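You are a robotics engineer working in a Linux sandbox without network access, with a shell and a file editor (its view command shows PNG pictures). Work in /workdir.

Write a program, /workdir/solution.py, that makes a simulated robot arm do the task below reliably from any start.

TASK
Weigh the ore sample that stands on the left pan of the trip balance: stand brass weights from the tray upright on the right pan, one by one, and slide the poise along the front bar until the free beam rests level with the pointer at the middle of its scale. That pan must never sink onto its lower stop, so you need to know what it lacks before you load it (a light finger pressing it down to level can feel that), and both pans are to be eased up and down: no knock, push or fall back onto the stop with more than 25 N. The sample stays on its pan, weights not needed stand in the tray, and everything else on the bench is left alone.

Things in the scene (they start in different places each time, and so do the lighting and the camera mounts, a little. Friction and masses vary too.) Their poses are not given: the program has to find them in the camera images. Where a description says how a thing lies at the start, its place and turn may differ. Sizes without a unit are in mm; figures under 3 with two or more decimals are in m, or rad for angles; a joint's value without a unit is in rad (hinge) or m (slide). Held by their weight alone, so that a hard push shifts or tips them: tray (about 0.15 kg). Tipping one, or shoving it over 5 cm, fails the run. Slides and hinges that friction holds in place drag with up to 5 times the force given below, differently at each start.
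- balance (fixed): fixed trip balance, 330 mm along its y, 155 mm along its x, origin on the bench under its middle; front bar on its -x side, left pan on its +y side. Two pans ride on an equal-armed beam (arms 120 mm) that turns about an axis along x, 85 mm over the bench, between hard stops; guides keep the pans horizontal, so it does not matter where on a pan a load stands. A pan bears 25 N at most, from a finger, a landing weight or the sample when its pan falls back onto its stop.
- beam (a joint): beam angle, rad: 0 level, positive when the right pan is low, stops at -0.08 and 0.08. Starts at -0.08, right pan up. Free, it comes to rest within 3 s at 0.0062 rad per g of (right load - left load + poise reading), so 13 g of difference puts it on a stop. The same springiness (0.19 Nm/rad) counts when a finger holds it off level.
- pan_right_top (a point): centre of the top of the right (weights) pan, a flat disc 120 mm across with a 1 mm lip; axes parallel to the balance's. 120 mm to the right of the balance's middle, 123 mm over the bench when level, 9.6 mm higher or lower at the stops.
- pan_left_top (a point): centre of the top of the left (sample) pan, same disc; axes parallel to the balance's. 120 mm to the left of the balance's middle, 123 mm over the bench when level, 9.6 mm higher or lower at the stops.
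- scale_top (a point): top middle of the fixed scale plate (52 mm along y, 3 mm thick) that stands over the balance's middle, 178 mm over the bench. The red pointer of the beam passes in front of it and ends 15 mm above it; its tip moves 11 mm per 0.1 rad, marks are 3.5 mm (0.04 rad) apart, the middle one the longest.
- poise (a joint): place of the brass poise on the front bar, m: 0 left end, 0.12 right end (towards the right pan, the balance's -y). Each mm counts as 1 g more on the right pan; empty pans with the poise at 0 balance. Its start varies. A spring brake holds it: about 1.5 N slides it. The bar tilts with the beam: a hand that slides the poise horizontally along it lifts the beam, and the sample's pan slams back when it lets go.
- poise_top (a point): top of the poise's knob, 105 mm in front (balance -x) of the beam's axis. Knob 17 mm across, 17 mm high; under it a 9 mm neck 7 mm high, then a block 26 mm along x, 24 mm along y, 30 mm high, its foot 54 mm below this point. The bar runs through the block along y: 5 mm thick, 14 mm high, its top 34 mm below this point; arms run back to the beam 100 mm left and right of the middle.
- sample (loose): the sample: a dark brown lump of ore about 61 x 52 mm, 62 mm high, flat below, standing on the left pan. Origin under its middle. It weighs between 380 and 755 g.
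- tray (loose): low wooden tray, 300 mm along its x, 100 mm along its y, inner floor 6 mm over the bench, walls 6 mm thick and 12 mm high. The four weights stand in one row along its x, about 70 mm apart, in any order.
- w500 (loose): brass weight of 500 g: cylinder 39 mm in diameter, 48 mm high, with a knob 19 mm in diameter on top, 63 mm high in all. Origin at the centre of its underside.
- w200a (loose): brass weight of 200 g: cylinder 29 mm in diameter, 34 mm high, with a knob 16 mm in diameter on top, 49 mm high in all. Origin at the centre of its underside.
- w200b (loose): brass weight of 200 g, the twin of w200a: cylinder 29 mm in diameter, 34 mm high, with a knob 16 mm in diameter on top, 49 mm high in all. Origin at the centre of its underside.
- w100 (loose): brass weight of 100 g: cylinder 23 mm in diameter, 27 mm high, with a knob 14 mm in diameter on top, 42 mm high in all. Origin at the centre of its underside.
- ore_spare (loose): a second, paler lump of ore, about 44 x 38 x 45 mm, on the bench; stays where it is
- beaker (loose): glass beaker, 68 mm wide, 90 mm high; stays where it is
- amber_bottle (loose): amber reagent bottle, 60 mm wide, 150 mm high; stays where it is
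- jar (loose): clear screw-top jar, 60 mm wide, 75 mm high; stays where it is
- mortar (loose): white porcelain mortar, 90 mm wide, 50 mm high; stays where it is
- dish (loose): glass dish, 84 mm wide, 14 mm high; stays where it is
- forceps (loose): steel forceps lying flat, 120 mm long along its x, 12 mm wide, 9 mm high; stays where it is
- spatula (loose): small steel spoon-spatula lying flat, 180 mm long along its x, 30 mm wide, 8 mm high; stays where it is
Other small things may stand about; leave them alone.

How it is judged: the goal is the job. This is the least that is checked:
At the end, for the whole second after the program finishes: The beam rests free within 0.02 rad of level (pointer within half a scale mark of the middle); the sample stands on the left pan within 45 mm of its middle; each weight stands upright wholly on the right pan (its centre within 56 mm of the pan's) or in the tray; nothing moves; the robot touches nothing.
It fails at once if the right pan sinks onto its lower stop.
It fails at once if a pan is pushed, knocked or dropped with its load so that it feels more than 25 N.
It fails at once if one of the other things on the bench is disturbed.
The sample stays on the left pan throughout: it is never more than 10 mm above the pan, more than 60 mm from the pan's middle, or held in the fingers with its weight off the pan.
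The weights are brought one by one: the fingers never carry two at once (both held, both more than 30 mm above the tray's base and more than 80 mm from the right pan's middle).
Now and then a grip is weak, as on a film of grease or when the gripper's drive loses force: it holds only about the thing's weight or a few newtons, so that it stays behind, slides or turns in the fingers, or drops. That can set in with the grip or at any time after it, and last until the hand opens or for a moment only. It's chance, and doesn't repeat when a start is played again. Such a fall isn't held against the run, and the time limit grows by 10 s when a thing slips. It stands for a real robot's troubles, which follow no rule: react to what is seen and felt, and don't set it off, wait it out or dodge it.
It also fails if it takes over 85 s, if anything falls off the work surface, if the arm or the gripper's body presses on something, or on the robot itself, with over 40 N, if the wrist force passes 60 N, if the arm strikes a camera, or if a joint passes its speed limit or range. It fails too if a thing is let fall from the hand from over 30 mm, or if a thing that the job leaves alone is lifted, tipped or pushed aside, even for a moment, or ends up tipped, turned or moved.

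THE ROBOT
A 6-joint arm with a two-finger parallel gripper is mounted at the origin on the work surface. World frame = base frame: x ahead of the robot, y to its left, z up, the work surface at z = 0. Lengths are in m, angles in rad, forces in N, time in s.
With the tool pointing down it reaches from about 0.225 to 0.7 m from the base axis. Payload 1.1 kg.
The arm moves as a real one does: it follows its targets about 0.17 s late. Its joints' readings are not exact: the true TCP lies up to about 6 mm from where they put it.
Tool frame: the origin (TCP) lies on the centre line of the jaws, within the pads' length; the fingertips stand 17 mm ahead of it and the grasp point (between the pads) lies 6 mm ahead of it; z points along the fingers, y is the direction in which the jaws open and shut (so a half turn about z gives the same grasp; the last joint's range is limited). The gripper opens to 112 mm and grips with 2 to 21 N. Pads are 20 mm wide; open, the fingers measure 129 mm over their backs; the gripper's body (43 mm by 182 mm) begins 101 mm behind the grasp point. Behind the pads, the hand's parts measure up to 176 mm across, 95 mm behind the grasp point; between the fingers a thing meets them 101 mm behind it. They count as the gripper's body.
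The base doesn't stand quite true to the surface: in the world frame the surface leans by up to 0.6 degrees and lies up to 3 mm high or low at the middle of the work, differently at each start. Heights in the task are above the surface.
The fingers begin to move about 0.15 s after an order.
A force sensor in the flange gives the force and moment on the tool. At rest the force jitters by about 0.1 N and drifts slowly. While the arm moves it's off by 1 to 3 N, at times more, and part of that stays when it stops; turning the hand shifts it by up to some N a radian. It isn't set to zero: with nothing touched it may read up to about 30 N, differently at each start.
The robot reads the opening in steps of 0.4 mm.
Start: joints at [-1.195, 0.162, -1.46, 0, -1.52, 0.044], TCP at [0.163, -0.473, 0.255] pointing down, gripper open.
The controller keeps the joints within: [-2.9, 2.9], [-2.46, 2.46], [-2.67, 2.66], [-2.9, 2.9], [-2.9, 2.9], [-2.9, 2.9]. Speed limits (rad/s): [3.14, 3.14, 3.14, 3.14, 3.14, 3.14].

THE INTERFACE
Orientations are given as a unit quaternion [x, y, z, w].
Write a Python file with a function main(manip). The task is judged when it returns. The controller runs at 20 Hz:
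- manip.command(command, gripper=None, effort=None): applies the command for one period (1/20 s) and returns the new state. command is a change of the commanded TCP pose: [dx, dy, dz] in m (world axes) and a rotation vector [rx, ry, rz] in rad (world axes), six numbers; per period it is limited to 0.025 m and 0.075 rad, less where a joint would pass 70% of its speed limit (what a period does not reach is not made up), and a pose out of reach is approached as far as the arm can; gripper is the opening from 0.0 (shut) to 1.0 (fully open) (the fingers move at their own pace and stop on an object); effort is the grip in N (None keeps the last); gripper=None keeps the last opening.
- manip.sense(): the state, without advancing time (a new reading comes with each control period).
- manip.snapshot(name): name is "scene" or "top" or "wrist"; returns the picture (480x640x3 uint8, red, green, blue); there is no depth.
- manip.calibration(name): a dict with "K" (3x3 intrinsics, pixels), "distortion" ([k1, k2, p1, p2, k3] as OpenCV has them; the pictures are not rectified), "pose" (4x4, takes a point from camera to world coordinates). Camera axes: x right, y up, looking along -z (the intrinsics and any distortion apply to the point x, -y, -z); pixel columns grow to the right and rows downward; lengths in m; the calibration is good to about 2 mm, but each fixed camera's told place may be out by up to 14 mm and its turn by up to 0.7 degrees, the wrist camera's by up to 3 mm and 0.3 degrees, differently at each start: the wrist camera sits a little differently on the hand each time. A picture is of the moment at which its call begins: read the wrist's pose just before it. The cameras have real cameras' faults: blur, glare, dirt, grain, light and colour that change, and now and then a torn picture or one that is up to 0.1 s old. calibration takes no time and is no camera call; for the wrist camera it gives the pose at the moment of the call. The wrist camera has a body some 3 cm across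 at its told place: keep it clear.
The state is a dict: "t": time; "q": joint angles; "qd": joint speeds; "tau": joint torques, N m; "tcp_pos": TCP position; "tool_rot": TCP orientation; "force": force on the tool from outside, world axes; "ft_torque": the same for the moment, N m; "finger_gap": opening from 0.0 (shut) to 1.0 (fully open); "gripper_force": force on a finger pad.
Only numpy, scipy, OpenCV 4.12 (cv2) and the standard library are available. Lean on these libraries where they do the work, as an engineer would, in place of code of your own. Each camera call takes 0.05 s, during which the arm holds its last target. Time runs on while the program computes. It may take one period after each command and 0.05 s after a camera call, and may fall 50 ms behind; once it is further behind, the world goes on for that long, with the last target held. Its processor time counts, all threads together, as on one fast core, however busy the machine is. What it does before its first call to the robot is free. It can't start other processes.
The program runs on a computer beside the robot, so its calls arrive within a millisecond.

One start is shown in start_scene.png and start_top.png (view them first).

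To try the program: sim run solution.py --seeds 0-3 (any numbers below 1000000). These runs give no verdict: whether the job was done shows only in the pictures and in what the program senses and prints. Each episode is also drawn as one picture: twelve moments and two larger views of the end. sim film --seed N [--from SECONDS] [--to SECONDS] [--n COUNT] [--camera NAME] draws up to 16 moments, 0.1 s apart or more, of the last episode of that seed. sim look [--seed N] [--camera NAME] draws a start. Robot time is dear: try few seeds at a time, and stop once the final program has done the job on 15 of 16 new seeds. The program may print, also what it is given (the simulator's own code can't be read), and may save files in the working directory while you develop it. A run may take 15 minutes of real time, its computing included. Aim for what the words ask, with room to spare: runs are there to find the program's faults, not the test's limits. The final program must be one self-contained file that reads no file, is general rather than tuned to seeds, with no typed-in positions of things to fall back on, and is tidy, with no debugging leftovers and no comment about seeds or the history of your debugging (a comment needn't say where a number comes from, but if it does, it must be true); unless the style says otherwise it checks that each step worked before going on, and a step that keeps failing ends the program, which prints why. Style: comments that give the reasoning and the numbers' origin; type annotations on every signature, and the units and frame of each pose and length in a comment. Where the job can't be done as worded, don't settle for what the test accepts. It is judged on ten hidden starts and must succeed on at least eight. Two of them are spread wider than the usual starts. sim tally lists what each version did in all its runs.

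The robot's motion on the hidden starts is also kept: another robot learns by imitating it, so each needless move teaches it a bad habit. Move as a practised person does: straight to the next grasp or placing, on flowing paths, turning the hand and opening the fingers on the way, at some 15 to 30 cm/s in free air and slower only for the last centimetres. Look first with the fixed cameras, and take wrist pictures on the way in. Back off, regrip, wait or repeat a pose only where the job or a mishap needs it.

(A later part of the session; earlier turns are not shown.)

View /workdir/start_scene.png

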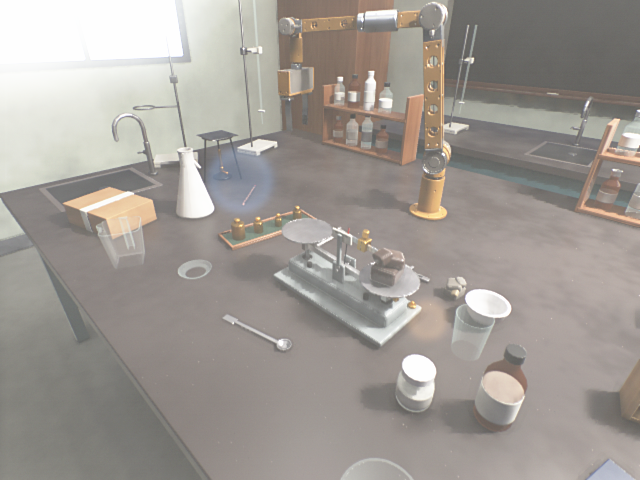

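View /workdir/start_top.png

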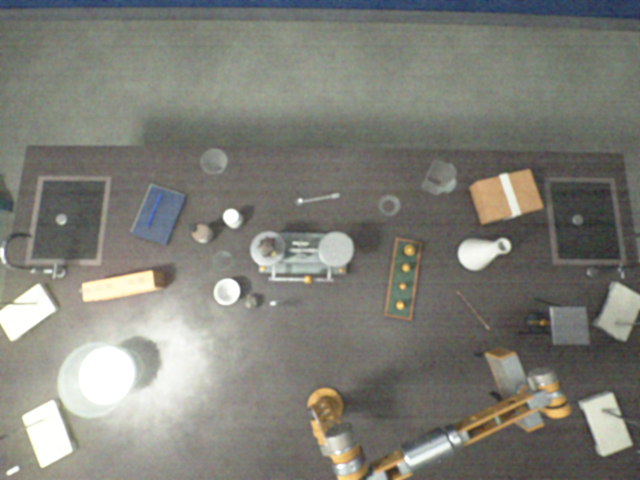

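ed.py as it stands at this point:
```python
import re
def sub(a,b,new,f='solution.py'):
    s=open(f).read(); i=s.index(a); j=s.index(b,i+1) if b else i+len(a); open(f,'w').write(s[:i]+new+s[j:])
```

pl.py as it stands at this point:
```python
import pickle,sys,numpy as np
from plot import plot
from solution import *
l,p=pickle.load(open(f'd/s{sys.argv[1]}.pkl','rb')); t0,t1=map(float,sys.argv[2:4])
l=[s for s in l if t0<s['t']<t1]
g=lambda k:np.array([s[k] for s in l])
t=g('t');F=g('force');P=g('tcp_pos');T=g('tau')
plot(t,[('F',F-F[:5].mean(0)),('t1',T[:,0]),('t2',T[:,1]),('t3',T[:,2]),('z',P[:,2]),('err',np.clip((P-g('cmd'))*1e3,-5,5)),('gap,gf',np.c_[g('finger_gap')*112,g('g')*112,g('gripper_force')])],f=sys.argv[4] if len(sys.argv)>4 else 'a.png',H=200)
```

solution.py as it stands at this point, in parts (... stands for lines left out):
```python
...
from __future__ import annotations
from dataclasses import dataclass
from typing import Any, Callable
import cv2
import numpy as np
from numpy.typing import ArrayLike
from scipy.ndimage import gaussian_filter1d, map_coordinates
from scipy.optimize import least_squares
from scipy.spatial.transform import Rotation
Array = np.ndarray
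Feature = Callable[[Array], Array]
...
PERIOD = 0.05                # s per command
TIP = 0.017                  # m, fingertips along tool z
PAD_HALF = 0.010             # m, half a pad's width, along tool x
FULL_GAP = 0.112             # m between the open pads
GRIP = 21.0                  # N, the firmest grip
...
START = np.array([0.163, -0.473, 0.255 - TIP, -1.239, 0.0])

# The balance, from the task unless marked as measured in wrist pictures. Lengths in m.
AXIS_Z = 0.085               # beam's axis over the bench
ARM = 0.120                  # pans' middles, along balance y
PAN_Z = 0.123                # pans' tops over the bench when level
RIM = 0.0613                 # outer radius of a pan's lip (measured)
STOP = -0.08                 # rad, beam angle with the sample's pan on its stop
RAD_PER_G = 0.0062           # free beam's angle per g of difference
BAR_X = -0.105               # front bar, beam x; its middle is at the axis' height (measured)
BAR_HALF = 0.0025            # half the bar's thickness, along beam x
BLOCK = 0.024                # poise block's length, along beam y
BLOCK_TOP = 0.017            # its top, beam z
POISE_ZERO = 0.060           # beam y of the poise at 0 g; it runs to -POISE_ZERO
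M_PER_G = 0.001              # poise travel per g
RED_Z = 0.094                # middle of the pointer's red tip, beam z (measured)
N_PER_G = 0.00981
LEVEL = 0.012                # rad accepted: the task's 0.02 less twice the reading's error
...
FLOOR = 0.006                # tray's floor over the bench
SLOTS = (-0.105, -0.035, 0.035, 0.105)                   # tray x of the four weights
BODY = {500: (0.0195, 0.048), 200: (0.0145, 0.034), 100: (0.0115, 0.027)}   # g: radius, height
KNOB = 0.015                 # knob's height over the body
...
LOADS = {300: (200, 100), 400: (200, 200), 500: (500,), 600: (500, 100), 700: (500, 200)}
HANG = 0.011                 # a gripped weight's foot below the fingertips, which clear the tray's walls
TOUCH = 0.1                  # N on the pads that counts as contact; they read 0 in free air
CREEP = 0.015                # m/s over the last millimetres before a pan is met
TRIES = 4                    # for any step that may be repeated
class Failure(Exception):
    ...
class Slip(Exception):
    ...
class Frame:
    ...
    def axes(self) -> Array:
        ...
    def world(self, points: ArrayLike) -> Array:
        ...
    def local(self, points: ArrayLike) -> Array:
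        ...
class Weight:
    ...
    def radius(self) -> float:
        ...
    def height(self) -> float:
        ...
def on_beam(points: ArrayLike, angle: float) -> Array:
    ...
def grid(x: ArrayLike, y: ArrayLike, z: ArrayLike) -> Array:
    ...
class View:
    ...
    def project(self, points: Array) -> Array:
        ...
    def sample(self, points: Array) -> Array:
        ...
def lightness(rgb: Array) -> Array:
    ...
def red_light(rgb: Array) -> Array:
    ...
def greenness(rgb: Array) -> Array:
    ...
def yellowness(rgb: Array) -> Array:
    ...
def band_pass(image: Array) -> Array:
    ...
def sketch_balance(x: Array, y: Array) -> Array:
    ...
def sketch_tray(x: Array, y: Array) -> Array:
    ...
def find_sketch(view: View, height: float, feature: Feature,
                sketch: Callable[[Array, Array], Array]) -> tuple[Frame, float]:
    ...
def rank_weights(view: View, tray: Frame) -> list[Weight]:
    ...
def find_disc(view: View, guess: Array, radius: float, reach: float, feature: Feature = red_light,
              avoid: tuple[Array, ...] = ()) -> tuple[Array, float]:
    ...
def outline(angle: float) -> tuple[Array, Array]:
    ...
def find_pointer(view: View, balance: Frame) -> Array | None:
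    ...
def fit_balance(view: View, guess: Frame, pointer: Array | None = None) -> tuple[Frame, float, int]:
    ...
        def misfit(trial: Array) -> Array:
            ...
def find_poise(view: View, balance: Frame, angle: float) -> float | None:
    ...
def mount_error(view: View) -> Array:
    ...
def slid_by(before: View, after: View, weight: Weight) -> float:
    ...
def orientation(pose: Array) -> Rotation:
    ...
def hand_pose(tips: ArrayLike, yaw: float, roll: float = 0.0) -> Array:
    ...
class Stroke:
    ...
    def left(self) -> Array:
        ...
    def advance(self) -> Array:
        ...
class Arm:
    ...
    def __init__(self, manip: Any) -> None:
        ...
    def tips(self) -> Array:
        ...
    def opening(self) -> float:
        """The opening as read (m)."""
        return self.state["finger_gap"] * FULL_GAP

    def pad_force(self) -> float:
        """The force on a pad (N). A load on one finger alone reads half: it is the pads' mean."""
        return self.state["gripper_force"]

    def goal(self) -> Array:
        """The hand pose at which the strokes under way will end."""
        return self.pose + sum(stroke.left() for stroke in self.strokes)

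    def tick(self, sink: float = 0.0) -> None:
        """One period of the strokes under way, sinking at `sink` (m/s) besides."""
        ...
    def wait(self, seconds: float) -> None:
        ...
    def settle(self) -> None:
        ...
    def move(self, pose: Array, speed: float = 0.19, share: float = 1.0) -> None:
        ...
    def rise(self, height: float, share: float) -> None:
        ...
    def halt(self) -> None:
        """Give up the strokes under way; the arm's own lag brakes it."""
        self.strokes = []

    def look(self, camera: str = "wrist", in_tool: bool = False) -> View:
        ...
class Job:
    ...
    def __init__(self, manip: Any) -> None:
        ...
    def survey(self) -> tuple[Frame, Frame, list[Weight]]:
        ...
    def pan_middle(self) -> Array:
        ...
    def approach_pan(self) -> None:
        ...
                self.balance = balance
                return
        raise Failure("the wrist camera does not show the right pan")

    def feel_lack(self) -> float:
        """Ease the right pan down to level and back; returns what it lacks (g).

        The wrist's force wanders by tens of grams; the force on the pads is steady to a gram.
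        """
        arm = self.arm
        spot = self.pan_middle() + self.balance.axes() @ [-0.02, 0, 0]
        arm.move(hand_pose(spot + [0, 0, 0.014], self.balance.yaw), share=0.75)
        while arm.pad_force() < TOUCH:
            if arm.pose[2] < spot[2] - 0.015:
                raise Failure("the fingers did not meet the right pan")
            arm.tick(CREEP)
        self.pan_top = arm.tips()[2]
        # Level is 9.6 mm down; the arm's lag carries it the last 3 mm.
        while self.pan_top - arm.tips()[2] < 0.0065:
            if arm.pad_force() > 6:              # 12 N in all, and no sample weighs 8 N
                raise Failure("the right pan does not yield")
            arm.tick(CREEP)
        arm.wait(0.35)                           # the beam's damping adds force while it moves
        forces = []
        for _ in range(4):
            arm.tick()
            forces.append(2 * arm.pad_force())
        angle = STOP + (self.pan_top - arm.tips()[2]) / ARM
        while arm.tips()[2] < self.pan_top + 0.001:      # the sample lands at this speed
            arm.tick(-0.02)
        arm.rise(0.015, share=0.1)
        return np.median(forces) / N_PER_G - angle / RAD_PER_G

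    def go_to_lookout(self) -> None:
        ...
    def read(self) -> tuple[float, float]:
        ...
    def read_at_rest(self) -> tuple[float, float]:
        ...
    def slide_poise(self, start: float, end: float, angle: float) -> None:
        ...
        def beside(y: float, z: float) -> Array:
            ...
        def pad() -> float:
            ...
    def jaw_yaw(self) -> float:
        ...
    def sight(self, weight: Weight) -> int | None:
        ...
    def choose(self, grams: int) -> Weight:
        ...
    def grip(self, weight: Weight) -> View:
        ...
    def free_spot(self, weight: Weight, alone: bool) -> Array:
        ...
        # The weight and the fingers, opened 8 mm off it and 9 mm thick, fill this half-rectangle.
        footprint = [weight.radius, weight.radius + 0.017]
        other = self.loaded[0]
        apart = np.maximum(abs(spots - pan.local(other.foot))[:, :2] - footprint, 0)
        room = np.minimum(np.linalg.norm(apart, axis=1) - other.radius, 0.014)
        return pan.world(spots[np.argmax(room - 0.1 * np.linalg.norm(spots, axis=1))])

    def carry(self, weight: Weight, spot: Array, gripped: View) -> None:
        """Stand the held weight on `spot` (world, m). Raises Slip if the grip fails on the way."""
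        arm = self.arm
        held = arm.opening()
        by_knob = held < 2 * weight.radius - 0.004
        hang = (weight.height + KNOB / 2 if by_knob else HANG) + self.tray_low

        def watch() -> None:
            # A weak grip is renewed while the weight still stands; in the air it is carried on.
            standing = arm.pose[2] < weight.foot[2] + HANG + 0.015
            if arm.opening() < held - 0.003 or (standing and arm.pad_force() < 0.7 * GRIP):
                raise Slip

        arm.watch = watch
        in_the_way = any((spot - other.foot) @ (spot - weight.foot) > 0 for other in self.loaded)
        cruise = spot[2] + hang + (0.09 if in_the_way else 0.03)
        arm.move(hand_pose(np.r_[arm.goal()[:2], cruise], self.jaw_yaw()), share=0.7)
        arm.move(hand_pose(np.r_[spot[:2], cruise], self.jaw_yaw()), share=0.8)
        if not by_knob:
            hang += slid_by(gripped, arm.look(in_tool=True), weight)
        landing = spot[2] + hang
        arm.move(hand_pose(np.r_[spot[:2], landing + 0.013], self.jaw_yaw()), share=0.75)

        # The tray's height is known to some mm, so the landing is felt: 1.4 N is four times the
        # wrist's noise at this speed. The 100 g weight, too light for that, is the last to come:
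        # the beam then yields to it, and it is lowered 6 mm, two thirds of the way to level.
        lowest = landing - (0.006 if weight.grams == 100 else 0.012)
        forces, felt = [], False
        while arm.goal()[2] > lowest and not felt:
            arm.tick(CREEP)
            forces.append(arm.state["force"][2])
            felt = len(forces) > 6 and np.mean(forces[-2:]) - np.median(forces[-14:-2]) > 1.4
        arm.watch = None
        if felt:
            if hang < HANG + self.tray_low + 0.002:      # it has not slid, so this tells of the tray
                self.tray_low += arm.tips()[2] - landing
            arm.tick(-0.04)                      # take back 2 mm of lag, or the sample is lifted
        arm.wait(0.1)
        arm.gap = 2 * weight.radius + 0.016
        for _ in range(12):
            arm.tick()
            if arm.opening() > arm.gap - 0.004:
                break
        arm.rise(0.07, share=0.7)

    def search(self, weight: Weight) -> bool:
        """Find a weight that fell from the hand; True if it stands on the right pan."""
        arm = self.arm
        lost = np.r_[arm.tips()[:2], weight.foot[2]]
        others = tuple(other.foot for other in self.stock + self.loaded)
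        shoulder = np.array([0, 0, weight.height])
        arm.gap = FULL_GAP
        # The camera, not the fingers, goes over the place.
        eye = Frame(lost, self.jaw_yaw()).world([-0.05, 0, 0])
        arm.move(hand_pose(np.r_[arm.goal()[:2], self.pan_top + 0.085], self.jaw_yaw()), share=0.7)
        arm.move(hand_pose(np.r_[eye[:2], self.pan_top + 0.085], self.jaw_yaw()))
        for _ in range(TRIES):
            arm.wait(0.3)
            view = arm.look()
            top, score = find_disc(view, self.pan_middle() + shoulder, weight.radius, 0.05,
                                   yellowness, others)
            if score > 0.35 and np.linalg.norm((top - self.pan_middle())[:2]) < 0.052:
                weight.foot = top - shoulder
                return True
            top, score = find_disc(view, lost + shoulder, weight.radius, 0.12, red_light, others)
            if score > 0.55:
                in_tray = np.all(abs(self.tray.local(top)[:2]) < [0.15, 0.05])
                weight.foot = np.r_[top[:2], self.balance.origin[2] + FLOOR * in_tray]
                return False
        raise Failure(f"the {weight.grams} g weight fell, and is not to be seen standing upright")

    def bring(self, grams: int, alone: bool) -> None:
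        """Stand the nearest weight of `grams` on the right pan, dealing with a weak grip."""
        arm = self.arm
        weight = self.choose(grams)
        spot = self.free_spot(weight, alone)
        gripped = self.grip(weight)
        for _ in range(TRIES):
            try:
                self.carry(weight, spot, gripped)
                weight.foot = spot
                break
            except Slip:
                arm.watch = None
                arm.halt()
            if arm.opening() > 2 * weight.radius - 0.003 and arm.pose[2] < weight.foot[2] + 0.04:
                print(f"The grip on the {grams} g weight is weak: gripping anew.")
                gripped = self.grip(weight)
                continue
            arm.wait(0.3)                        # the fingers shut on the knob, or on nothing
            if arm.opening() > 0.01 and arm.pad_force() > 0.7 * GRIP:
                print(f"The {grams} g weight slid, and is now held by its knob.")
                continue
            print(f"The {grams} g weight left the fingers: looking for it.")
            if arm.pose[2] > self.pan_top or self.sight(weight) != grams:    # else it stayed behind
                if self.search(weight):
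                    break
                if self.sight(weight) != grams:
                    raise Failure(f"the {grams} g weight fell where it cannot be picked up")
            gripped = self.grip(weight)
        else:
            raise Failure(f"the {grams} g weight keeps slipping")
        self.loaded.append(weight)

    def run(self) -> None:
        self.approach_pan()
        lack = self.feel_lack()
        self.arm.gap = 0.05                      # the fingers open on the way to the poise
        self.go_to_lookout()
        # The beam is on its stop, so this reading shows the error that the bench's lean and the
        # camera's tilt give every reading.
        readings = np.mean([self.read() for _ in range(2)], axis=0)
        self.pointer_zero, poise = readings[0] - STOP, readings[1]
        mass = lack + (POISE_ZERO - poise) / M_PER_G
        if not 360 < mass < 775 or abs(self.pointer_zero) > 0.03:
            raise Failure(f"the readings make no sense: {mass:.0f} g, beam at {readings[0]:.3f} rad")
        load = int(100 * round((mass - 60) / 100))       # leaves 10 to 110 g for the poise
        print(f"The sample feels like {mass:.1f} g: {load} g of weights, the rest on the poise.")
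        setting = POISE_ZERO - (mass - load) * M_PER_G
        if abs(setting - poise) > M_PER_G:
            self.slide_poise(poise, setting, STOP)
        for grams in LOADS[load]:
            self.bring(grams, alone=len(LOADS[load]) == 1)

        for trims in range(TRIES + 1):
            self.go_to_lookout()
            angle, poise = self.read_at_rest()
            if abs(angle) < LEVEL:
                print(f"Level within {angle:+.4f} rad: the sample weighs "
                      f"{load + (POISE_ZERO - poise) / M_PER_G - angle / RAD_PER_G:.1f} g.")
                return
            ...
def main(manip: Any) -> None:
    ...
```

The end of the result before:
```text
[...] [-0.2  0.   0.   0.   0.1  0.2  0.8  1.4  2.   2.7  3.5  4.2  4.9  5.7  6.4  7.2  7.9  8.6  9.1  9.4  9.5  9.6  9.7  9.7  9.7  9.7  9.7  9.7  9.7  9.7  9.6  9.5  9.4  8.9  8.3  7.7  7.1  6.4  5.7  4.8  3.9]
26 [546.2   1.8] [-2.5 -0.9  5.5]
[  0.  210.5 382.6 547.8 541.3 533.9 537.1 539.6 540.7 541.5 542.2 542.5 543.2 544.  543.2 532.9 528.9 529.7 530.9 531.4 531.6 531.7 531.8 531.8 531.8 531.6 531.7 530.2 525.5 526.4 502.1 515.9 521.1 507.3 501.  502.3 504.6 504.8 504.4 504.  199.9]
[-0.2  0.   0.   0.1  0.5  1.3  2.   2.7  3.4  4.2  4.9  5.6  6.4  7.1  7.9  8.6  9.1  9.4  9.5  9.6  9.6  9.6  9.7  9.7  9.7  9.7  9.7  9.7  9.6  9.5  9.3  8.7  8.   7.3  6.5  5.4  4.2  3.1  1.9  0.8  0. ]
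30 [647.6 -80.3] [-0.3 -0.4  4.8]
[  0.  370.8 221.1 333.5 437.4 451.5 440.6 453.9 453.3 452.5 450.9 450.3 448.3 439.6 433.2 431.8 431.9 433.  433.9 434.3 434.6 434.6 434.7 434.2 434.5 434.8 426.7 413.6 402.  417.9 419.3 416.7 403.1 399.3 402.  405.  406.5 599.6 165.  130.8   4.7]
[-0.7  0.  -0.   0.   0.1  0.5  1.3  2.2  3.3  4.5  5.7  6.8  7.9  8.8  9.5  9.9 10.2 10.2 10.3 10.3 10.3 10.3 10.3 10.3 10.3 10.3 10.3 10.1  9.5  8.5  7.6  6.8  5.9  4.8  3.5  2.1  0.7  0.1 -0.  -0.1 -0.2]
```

```bash
cd /workdir; python3 - <<'E'
from ed import sub
sub('        return np.median(forces) / N_PER_G - angle / RAD_PER_G',None,'''        # Checked against the levelled beam, the pads read 1 g low on average and 4 g at most.
        return np.median(forces) / N_PER_G + 1.0 - angle / RAD_PER_G''')
sub('the force on the pads is steady to a gram.',None,'the force on the pads holds steady.')
E
cat > trim.py <<'E'
_fl=Job.feel_lack; _sp=Job.slide_poise; _rec=[]
def _f(s):
    e=6 if int(abs(s.arm.manip.sense()['q'][0])*1e6)%2 else -6; print('inject',e); return _fl(s)+e
Job.feel_lack=_f
def _s(s,a,b,th):
    n=[0]; V=[]
    def w():
        n[0]+=1
        if n[0]%3==0 and s.arm.tips()[2]<.1: V.append((s.arm.look(),s.arm.pad_force()))
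    s.arm.watch=w; _sp(s,a,b,th); s.arm.watch=None; _rec.append((a,b,th,s.balance,V))
Job.slide_poise=_s
_m3=main
def main(m):
    _m3(m)
    for a,b,th,B,V in _rec:
        o=[]
        for v,f in V:
            g=cv2.GaussianBlur(v.image.mean(2),(0,0),1); A=np.arange(-.12,.12,.004); sc=[]
            for t in A:
                P,N=outline(t); k=np.r_[0:60,79:139]; P,N=P[k],N[k]
                i,e=[v.project(B.world(P+d*N)) for d in (-.0007,.0007)]
                sc.append(np.nansum(np.clip(map_coordinates(g,i.T[::-1],order=1,cval=np.nan)-map_coordinates(g,e.T[::-1],order=1,cval=np.nan),-20,20)))
            o.append(int(round(1e3*A[np.argmax(sc)])))
        print('SLIDE %.1f>%.1f at %.3f drag %.1f'%(a*1e3,b*1e3,th,2*max(f for v,f in V)),o)
E
cat solution.py wrap.py trim.py > dbg2.py; for s in 1-2 7-9 23; do sim run dbg2.py --seeds $s | grep -E "^seed.*ran|SLIDE|inject|Level|rests|Stop|weak|left|Error"; done; rm -f d/run_*
```

```text
seed 1: ran (33.33 s, 0.88 s of it while the program computed)
    inject -6
    The beam rests at -0.0317 rad: trimming the poise.
    Level within -0.0025 rad: the sample weighs 573.2 g.
    SLIDE 11.5>-7.1 at -0.080 drag 4.3 [-72, -76, -52, -56, -56, -52, -60, -56, -76, -76, -76, -76, -76, -76, -76, -76, -76, -80]
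    SLIDE -7.7>-12.9 at -0.032 drag 4.0 [-36, -28, -28, -28, -28, -28, -20, -16, -16, -16, -16, -16, -20, -12, -8, 0]
seed 2: ran (40.97 s, 1.07 s of it while the program computed)
    inject 6
    The beam rests at +0.0417 rad: trimming the poise.
    Level within +0.0028 rad: the sample weighs 454.3 g.
    SLIDE 53.8>-0.7 at -0.080 drag 3.8 [-72, -72, -44, -52, -52, -52, -52, -52, -60, -32, -36, -32, -72, -80, -88, -72, -72, -72, -72, -76, -72, -72, -68]
    SLIDE -1.2>5.5 at 0.042 drag 3.5 [64, 56, 56, 56, 56, 56, 44, 48, 40, 40, 40, 40, 40, 40, 40, 40, 44, 60, 36]
seed 7: ran (33.11 s, 1.66 s of it while the program computed)
    inject 6
    The beam rests at +0.0422 rad: trimming the poise.
    Level within +0.0033 rad: the sample weighs 565.5 g.
    SLIDE -38.4>-12.6 at -0.080 drag 5.2 [-64, -68, -68, -64, -64, -64, -68, -64, -64, -64, -64, -72, -44, -52, -48, -48, -48, -52, -40, -36, -36, -12]
    SLIDE -12.7>-5.9 at 0.042 drag 5.1 [60, 60, 76, 80, 56, 80, 52, 52, 44, 44, 40, 40, 40, 40, 40, 40, 44, 64, 48, 40]
seed 8: ran (41.98 s, 0.93 s of it while the program computed)
    inject -6
    The grip on the 200 g weight is weak: gripping anew.
    The beam rests at -0.0312 rad: trimming the poise.
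    Level within +0.0005 rad: the sample weighs 462.7 g.
    SLIDE 16.0>3.2 at -0.080 drag 2.8 [-76, -80, -80, -80, -80, -80, -80, -76, -76, -76, -80, -68, -76, -76, -76, -72, -76, -76, -72, -68]
    SLIDE 2.0>-3.0 at -0.031 drag 2.7 [-24, -24, -20, -20, -20, -20, -16, -16, -12, -16, -16, -16, -12, -8, 4]
seed 9: ran (36.13 s, 1.07 s of it while the program computed)
    inject -6
    The beam rests at -0.0351 rad: trimming the poise.
    Level within -0.0047 rad: the sample weighs 519.3 g.
    SLIDE -50.9>46.7 at -0.080 drag 7.3 [-84, -68, -84, -64, -72, -68, -76, -68, -80, -68, -60, -84, -16, -28, -36, -80, -80, -80, -60, -80, -76, -76, -76, -76, -76, -76, -76, -76, -64, -80, -56, -68]
    SLIDE 46.5>40.8 at -0.035 drag 7.2 [-52, -12, -8, -12, -8, -12, -20, -8, -4, -24, -28, -28, -28, -32, -16, -20, 4]
seed 23: ran (44.36 s, 1.01 s of it while the program computed)
    inject -6
    The beam rests at -0.0366 rad: trimming the poise.
    Level within -0.0029 rad: the sample weighs 699.0 g.
    SLIDE 36.6>-30.3 at -0.080 drag 7.8 [-36, -76, -76, -76, -80, -80, -80, -80, -68, -76, -60, -80, -40, -80, -80, -76, -72, -76, -76, -76, -76, -76, -76, -76, -76, -76, -76, -76, -76, -84, -92]
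    SLIDE -32.7>-38.7 at -0.037 drag 7.5 [-32, -24, -24, -24, -24, -24, -24, -20, -12, -8, -4, -8, -8, -4, -8, -8, -20, 12]
```

```bash
cd /workdir; cat > drop.py <<'E'
_cmd=_Log.command; _st={'k':None,'n':0,'was':False}
def _c(s,c,g=None,e=None):
    st=s.m.sense(); held=st['gripper_force']>18 and g==0
    if held and not _st['was'] and _st['k'] is None: _st['n']+=1
    _st['was']=held
    if _st['k'] is None and held and _st['n']==NTH and COND(st,c): _st['k']=0; _st['g']=st['finger_gap']; print('EVENT',st['t'],st['tcp_pos'])
    if _st['k'] is not None:
        _st['k']+=1
        if _st['k']<=DUR:
            if MODE=='open': g=_st['g']+.04
            else: e=2.
    return _cmd(s,c,g,e)
_Log.command=_c
E
t(){ (cat solution.py wrap.py; echo "NTH=$2;MODE='$3';DUR=$4;COND=lambda s,c:$5"; cat drop.py) > dbg_$1.py; sim run dbg_$1.py --seeds $1 > d/o$1.txt 2>&1; n=$(grep LOG d/o$1.txt | awk '{print $2}'); mv d/run_$n.pkl d/s$1.pkl; grep -v -E "LOG|printed|fit_bal|find_poise|1 run" d/o$1.txt|cut -c1-220; }
t 26 1 weak 3 "s['tcp_pos'][2]>.17"
t 27 1 weak 6 "s['tcp_pos'][2]>.17"
t 15 1 open 5 "s['tcp_pos'][2]>.17 and c[2]<-1e-3"
t 17 2 open 5 "s['tcp_pos'][2]>.17 and c[2]<-1e-3"
t 29 1 open 5 "c[2]>.004"
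t 33 2 open 5 "c[2]>.008"

```

```text
seed 26: ran (26.39 s, 0.09 s of it while the program computed)
  peaks (forces smoothed over 0.04 s; joint_speed as a share of its limit): {'wrist_N': 6.76, 'joint_speed': 0.37}
    The sample feels like 553.6 g: 500 g of weights, the rest on the poise.
    EVENT 18.2417 [ 0.4733 -0.332   0.1746]
    Level within +0.0027 rad: the sample weighs 552.8 g.
      find_disc [0.67, 0.8, 0.43, 0.38]
      slid_by [0.028]
seed 26 drawn, picture: /workdir/pics/film_83_26.png
seed 27: ran (20.85 s, 0.1 s of it while the program computed)
  peaks (forces smoothed over 0.04 s; joint_speed as a share of its limit): {'wrist_N': 6.68, 'joint_speed': 0.23}
    The sample feels like 543.2 g: 500 g of weights, the rest on the poise.
    EVENT 16.65 [ 0.3768 -0.3134  0.1726]
    The 500 g weight left the fingers: looking for it.
    Stopped: the 500 g weight fell, and is not to be seen standing upright.
      find_disc [0.76, 0.74, 0.32, 0.34, 0.09, 0.46, 0.09, 0.47, 0.09, 0.48, 0.1, 0.47]
seed 27 drawn, picture: /workdir/pics/film_84_27.png
seed 15: ran (32.23 s, 0.08 s of it while the program computed)
  peaks (forces smoothed over 0.04 s; joint_speed as a share of its limit): {'wrist_N': 4.99, 'joint_speed': 0.32}
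    The sample feels like 476.3 g: 400 g of weights, the rest on the poise.
    EVENT 17.0333 [ 0.5238 -0.1425  0.1849]
    The 200 g weight slid, and is now held by its knob.
    Level within +0.0025 rad: the sample weighs 476.4 g.
      find_disc [0.76, 0.39, 0.77, 0.48, 0.33, 0.76, 0.46]
      slid_by [0.0, 0.0]
seed 15 drawn, picture: /workdir/pics/film_85_15.png
seed 17: ran (25.76 s, 0.06 s of it while the program computed)
  peaks (forces smoothed over 0.04 s; joint_speed as a share of its limit): {'wrist_N': 6.47, 'joint_speed': 0.36}
    The sample feels like 510.6 g: 500 g of weights, the rest on the poise.
    Level within +0.0043 rad: the sample weighs 509.6 g.
      find_disc [0.63, 0.84, 0.42, 0.4]
      slid_by [0.0]
seed 17 drawn, picture: /workdir/pics/film_86_17.png
seed 29: ran (28.1 s, 0.05 s of it while the program computed)
  peaks (forces smoothed over 0.04 s; joint_speed as a share of its limit): {'wrist_N': 6.59, 'joint_speed': 0.36}
    The sample feels like 522.1 g: 500 g of weights, the rest on the poise.
    EVENT 15.25 [ 0.4669 -0.3177  0.0358]
    The 500 g weight left the fingers: looking for it.
    Level within -0.0005 rad: the sample weighs 522.6 g.
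      find_disc [0.76, 0.83, 0.42, 0.35, 0.17, 0.85, 0.81, 0.41, 0.34]
      slid_by [0.006]
seed 29 drawn, picture: /workdir/pics/film_87_29.png
seed 33: ran (40.65 s)
  peaks (forces smoothed over 0.04 s; joint_speed as a share of its limit): {'wrist_N': 7.03, 'joint_speed': 0.3}
    The sample feels like 692.1 g: 600 g of weights, the rest on the poise.
    EVENT 23.25 [ 0.6198 -0.2375  0.0316]
    The 100 g weight left the fingers: looking for it.
    The beam rests at -0.0808 rad: trimming the poise.
    The beam rests at -0.0803 rad: trimming the poise.
    Stopped: the poise does not level the beam, which rests at -0.080 rad.
      find_disc [0.71, 0.84, 0.44, 0.39, 0.31, 0.29, 0.86, 0.36]
      slid_by [0.0]
seed 33 drawn, picture: /workdir/pics/film_88_33.png
```

```bash
cd /workdir; python3 -c "
import cv2,numpy as np,pickle
I=[cv2.imread(f'pics/film_{s}.png')[675:,:600] for s in ('83_26','84_27','85_15')]
def pic(sd,f):
    l,p=pickle.load(open(f'd/s{sd}.pkl','rb')); return [cv2.resize(x[1][...,::-1],(600,450)) for x in p if f(x[3])]
A=pic(33,lambda s:23<s['t']<27.5)+pic(26,lambda s:s['gripper_force']>5)+pic(29,lambda s:s['gripper_force']>5 and s['t']>16)+pic(27,lambda s:s['t']>17)
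print(len(A)); A=I+A[:6]
cv2.imwrite('a.png',np.vstack([np.hstack(A[i:i+3]) for i in (0,3,6)]))"; python3 pl.py 15 15 21 b.png
```

View /workdir/a.png

View /workdir/b.png

```text
11
```

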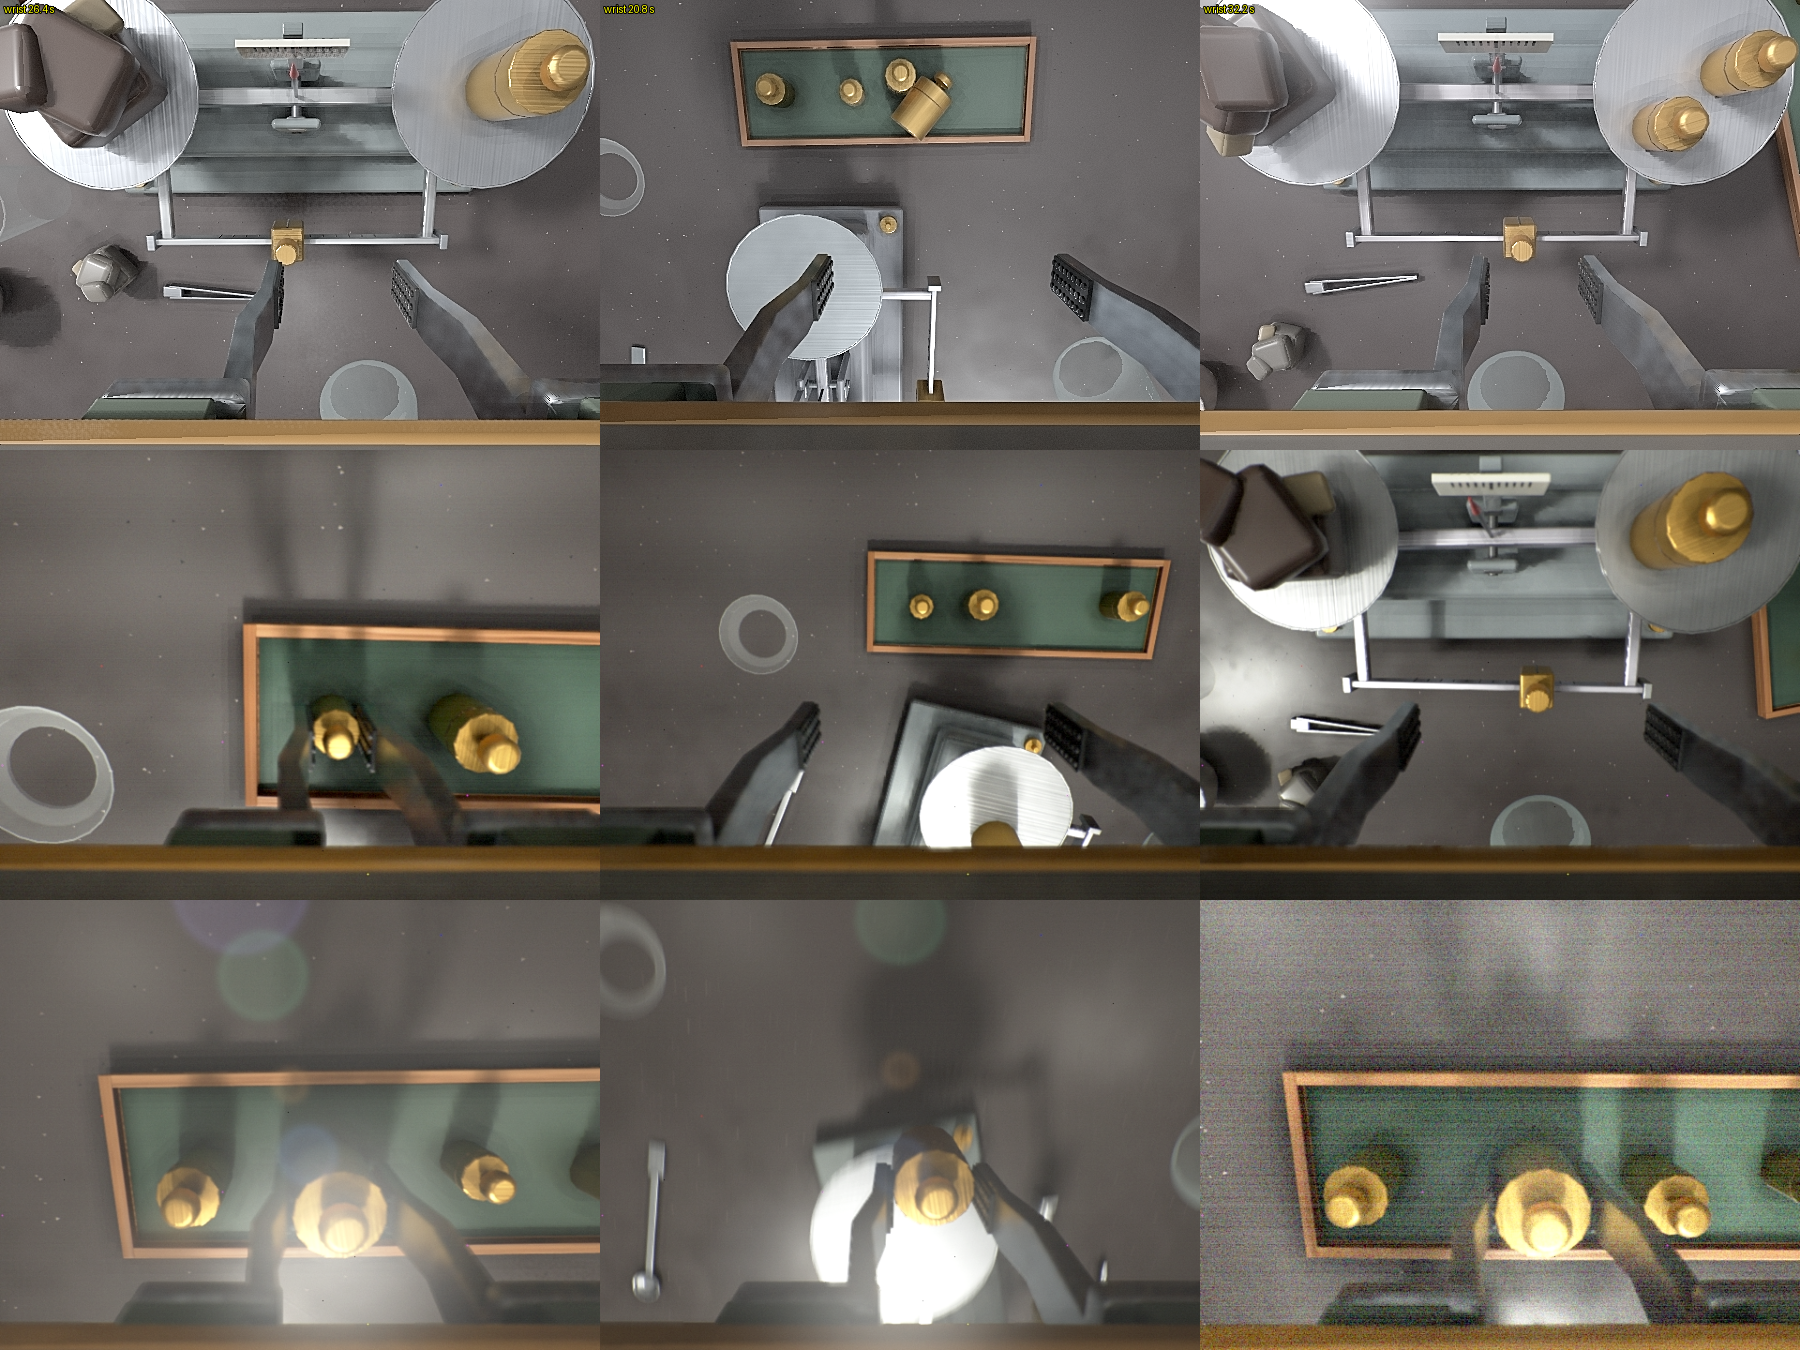

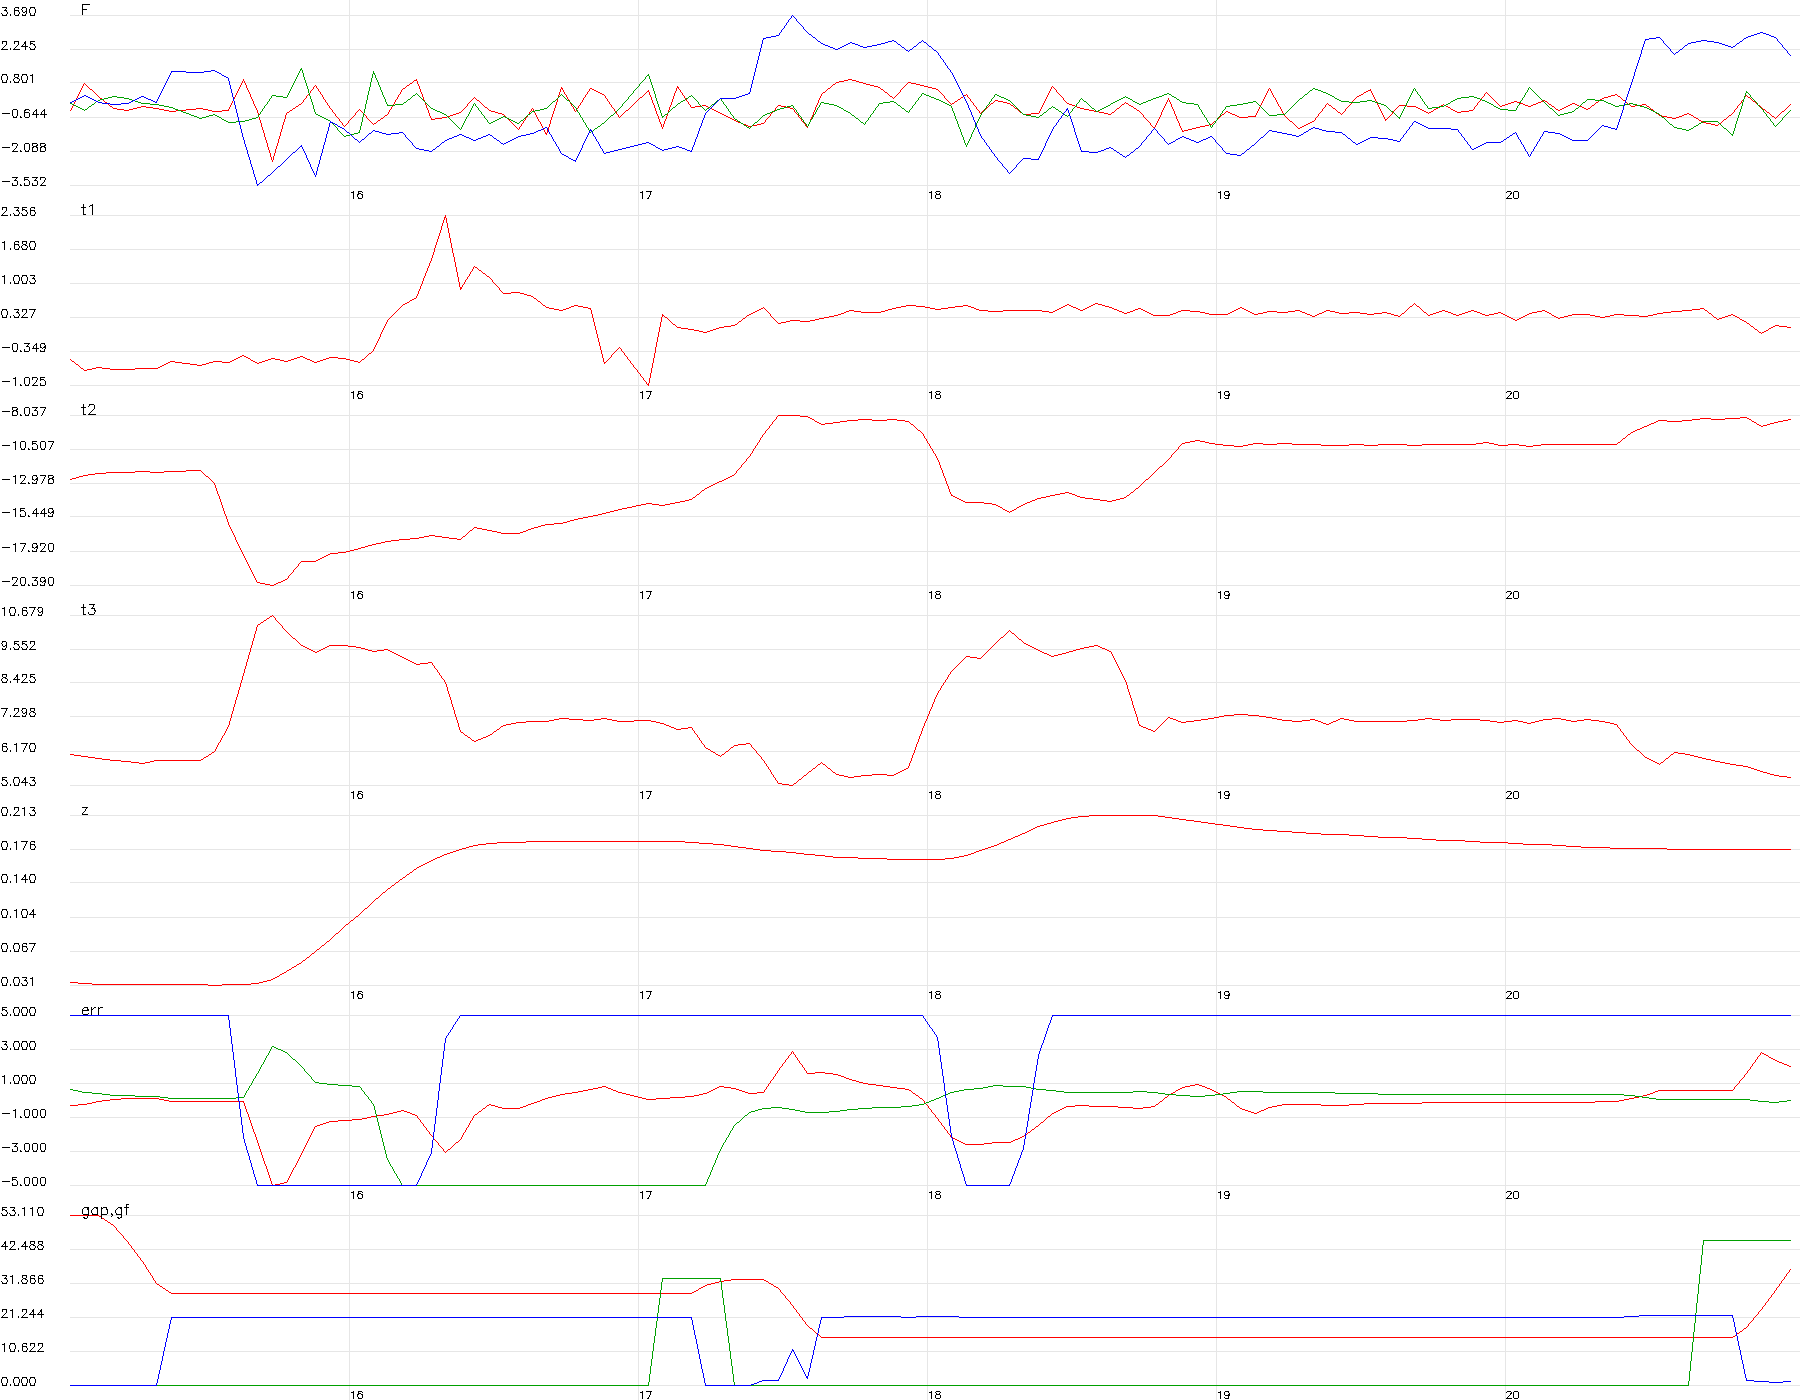

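```bash
cd /workdir; python3 - <<'E'
from ed import sub
sub('    def carry(','    def run(','''    def carry(self, weight: Weight, spot: Array, gripped: View) -> None:
        """Stand the held weight on `spot` (world, m). Raises Slip if the grip fails on the way."""
        arm = self.arm
        held = arm.opening()
        by_knob = held < 2 * weight.radius - 0.004
        hang = (weight.height + KNOB / 2 if by_knob else HANG) + self.tray_low

        def watch() -> None:
            # A weak grip is renewed while the weight still stands; in the air it has to do.
            standing = arm.pose[2] < weight.foot[2] + HANG + 0.015
            if arm.opening() < held - 0.003 or (standing and arm.grip_is_weak()):
                raise Slip

        arm.watch = watch
        if np.linalg.norm((arm.goal()[:3] - self.pan_middle())[:2]) > PAN_ROOM:
            # High enough to clear the pan's rim even if the weight slides to the end of the pads.
            clearance = max(0.025, weight.height - HANG + 0.003)
            if any((spot - other.foot) @ (spot - weight.foot) > 0 for other in self.loaded):
                clearance += 0.065               # and a weight that stands in the way
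            cruise = spot[2] + hang + clearance
            arm.move(hand_pose(np.r_[arm.goal()[:2], cruise], self.jaw_yaw()), share=0.7)
            arm.move(hand_pose(np.r_[spot[:2], cruise], self.jaw_yaw()), share=0.8)
        self.lower(weight, spot[2] + hang, None if by_knob else gripped)
        arm.watch = None
        weight.foot = np.r_[arm.goal()[:2], spot[2]]
        arm.gap = 2 * weight.radius + 0.016
        for _ in range(12):
            arm.tick()
            if arm.opening() > arm.gap - 0.004:
                break
        arm.rise(0.07, share=0.7)

    def lower(self, weight: Weight, landing: float, gripped: View | None) -> None:
        """Ease the held weight onto the pan, expected with the fingertips at world z `landing` (m).

        The tray's height is known to some mm only, so the landing is felt: 1.4 N is four times the
        wrist's noise at this speed. The 100 g weight, too light for that, is the last to come: the
        beam then yields to it, and it is lowered 6 mm more, two thirds of the way to level.
        """
        arm = self.arm
        beyond = 0.006 if weight.grams == 100 else 0.012
        slide, forces = 0.0, []
        while True:
            if gripped is not None and (not forces or arm.grip_is_weak()):
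                slide = slid_by(gripped, arm.look(in_tool=True), weight)
            above = arm.goal()[2] - landing - slide
            if above < -beyond:
                break
            arm.tick(np.clip(5 * (above - 0.006), CREEP, 0.08))     # slowing to a creep 9 mm above
            forces.append(arm.state["force"][2])
            if above < 0.009 and len(forces) > 4 and (
                    np.mean(forces[-2:]) - np.median(forces[-12:-2]) > 1.4):
                if gripped is not None and slide < 0.002:
                    self.tray_low += arm.tips()[2] - landing
                arm.tick(-0.04)                  # take back 2 mm of lag, or the sample is lifted
                break
        arm.wait(0.1)

    def search(self, weight: Weight) -> bool:
        """Find a weight that fell from the hand; True if it stands on the right pan."""
        arm = self.arm
        lost = np.r_[arm.tips()[:2], weight.foot[2]]
        near_pan = np.linalg.norm((lost - self.pan_middle())[:2]) < 2 * RIM
        others = tuple(other.foot for other in self.stock + self.loaded)
        shoulder = np.array([0, 0, weight.height])
        height = self.pan_top + 0.085
        eye = Frame(lost, self.jaw_yaw()).world([-0.05, 0, 0])      # puts the camera over the place
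        arm.gap = FULL_GAP
        arm.move(hand_pose(np.r_[arm.goal()[:2], height], self.jaw_yaw()), share=0.7)
        arm.move(hand_pose(np.r_[eye[:2], height], self.jaw_yaw()))
        for _ in range(TRIES):
            arm.wait(0.3)                        # it may still be rocking
            view = arm.look()
            if near_pan:                         # against the bright pan it shows by its colour
                top, score = find_disc(view, self.pan_middle() + shoulder, weight.radius, PAN_ROOM,
                                       yellowness, others)
                if score > 0.45 and np.linalg.norm((top - self.pan_middle())[:2]) < PAN_ROOM:
                    weight.foot = top - shoulder
                    return True
            top, score = find_disc(view, lost + shoulder, weight.radius, 0.12, red_light, others)
            if score > 0.55:
                in_tray = np.all(abs(self.tray.local(top)[:2]) < [0.15, 0.05])
                weight.foot = np.r_[top[:2], self.balance.origin[2] + FLOOR * in_tray]
                return False
        raise Failure(f"the {weight.grams} g weight fell, and is not to be seen standing upright")

    def recover(self, weight: Weight, gripped: View) -> View | None:
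        """After a slip, get hold of the weight again; returns a view of the grip, or None if the
        weight has dropped into place on the right pan."""
        arm = self.arm
        arm.watch = None
        arm.halt()
        if arm.opening() > 2 * weight.radius - 0.003:
            print(f"The grip on the {weight.grams} g weight is weak: gripping anew.")
            return self.grip(weight)
        arm.wait(0.3)                            # the fingers shut on the knob, or on nothing
        if arm.opening() > 0.01 and not arm.grip_is_weak():
            print(f"The {weight.grams} g weight slid, and is now held by its knob.")
            return gripped
        print(f"The {weight.grams} g weight left the fingers: looking for it.")
        straight_below = np.linalg.norm((arm.tips() - weight.foot)[:2]) < 0.03
        if not (straight_below and self.sight(weight) == weight.grams):
            if self.search(weight):
                return None
            if self.sight(weight) != weight.grams:
                raise Failure(f"the {weight.grams} g weight fell where it cannot be picked up")
        return self.grip(weight)

    def bring(self, grams: int, alone: bool) -> None:
        """Stand a weight of `grams` on the right pan; `alone` if no other is to join it."""
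        weight = self.choose(grams)
        spot = self.free_spot(weight, alone)
        gripped = self.grip(weight)
        for _ in range(TRIES):
            try:
                self.carry(weight, spot, gripped)
                break
            except Slip:
                gripped = self.recover(weight, gripped)
                if gripped is None:
                    break
        else:
            raise Failure(f"the {grams} g weight keeps slipping")
        self.loaded.append(weight)

''')
sub('''    def goal(self)''',None,'''    def grip_is_weak(self) -> bool:
        """A sound grip reads within 1% of the order, a weak one about half."""
        return self.pad_force() < 0.8 * GRIP

    def goal(self)''')
sub('''        """Give up the strokes under way; the arm's own lag brakes it."""
        self.strokes = []''',None,'''        """Give up the strokes under way. The arm's lag brakes it, but it is not to sink further."""
        self.strokes = []
        self.tick(np.clip(self.pose[2] - self.tips()[2], -0.02, 0) / PERIOD)''')
sub('STOP = -0.08',None,'''PAN_ROOM = 0.050             # a weight stands well on a pan within this of its middle
STOP = -0.08''')
E
cat > dips.py <<'E'
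import pickle,sys,numpy as np
for sd in sys.argv[1:]:
    l,p=pickle.load(open(f'd/s{sd}.pkl','rb')); on=None; out=[]
    for s in l:
        if s['g']>0: on=None; continue
        if on is None and s['gripper_force']>20: on=s['t']
        if on and s['gripper_force']<19.5: out.append((round(s['t']-on,2),round(s['gripper_force'],1),round(s['tcp_pos'][2],3)))
    if out: print(sd,len(out),[tuple(map(float,o)) for o in out[:6]])
E
python3 dips.py $(seq 0 14) 16 $(seq 18 25) 28 30 31 32
t(){ (cat solution.py wrap.py; echo "NTH=$2;MODE='$3';DUR=$4;COND=lambda s,c:$5"; cat drop.py) > dbg_$1.py; sim run dbg_$1.py --seeds $1 > d/o$1.txt 2>&1; n=$(grep LOG d/o$1.txt | awk '{print $2}'); mv d/run_$n.pkl d/s$1.pkl; grep -v -E "LOG|printed|fit_bal|find_poise|1 run" d/o$1.txt|cut -c1-220; }
t 27 1 weak 40 "s['tcp_pos'][2]>.17 and c[2]<-1e-3"
t 30 1 open 5 "s['tcp_pos'][2]>.17 and np.hypot(*(s['tcp_pos'][:2]-[.66,-.085]))<.085"
t 25 2 open 3 "s['tcp_pos'][2]>.17 and c[2]<-1e-3"
t 33 2 open 5 "c[2]>.008"

```

```text
7 70 [(0.2, 12.2, 0.034), (0.25, 10.5, 0.034), (0.3, 10.3, 0.034), (0.35, 10.3, 0.034), (0.4, 10.3, 0.034), (0.45, 10.3, 0.036)]
8 86 [(0.2, 11.2, 0.032), (0.25, 9.4, 0.032), (0.3, 9.2, 0.032), (0.35, 9.2, 0.032), (0.4, 9.2, 0.033), (0.45, 9.2, 0.037)]
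23 1 [(0.2, 8.9, 0.038)]
seed 27: ran (23.46 s, 0.16 s of it while the program computed)
  peaks (forces smoothed over 0.04 s; joint_speed as a share of its limit): {'wrist_N': 6.69, 'joint_speed': 0.39}
    The sample feels like 543.0 g: 500 g of weights, the rest on the poise.
    EVENT 17.5583 [ 0.5128 -0.1956  0.1971]
    The 500 g weight left the fingers: looking for it.
    Level within +0.0027 rad: the sample weighs 542.8 g.
      find_disc [0.77, 0.73, 0.33, 0.33, 0.62]
      slid_by [0.0, 0.005, 0.026000000000000002]
seed 27 drawn, picture: /workdir/pics/film_89_27.png
seed 30: ran (32.51 s, 0.11 s of it while the program computed)
  peaks (forces smoothed over 0.04 s; joint_speed as a share of its limit): {'wrist_N': 8.06, 'joint_speed': 0.36}
    The sample feels like 448.9 g: 400 g of weights, the rest on the poise.
    EVENT 18.3083 [ 0.6291 -0.1534  0.1849]
    The 200 g weight left the fingers: looking for it.
    Level within -0.0034 rad: the sample weighs 448.6 g.
      find_disc [0.76, 0.24, 0.86, 0.5, 0.73, 0.33, 0.79, 0.48]
      slid_by [0.007, 0.023, 0.02, 0.023, 0.001]
seed 30 drawn, picture: /workdir/pics/film_90_30.png
seed 25: ran (32.5 s)
  peaks (forces smoothed over 0.04 s; joint_speed as a share of its limit): {'wrist_N': 4.91, 'joint_speed': 0.35}
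    The sample feels like 449.7 g: 400 g of weights, the rest on the poise.
    EVENT 26.8 [ 0.5898 -0.1061  0.1851]
    The 200 g weight slid, and is now held by its knob.
    Level within -0.0010 rad: the sample weighs 450.2 g.
      find_disc [0.72, 0.35, 0.83, 0.51, 0.34, 0.84, 0.47]
      slid_by [0.0, 0.0, 0.008, 0.023]
seed 25 drawn, picture: /workdir/pics/film_91_25.png
seed 33: ran (33.38 s, 0.08 s of it while the program computed)
  peaks (forces smoothed over 0.04 s; joint_speed as a share of its limit): {'wrist_N': 7.03, 'joint_speed': 0.33}
    The sample feels like 692.2 g: 600 g of weights, the rest on the poise.
    EVENT 23.1333 [ 0.6198 -0.2374  0.0316]
    The 100 g weight left the fingers: looking for it.
    Level within +0.0036 rad: the sample weighs 692.2 g.
      find_disc [0.71, 0.85, 0.44, 0.39, 0.31, 0.29, 0.86, 0.3, 0.3, 0.86]
      slid_by [0.0, 0.0]
seed 33 drawn, picture: /workdir/pics/film_92_33.png
```

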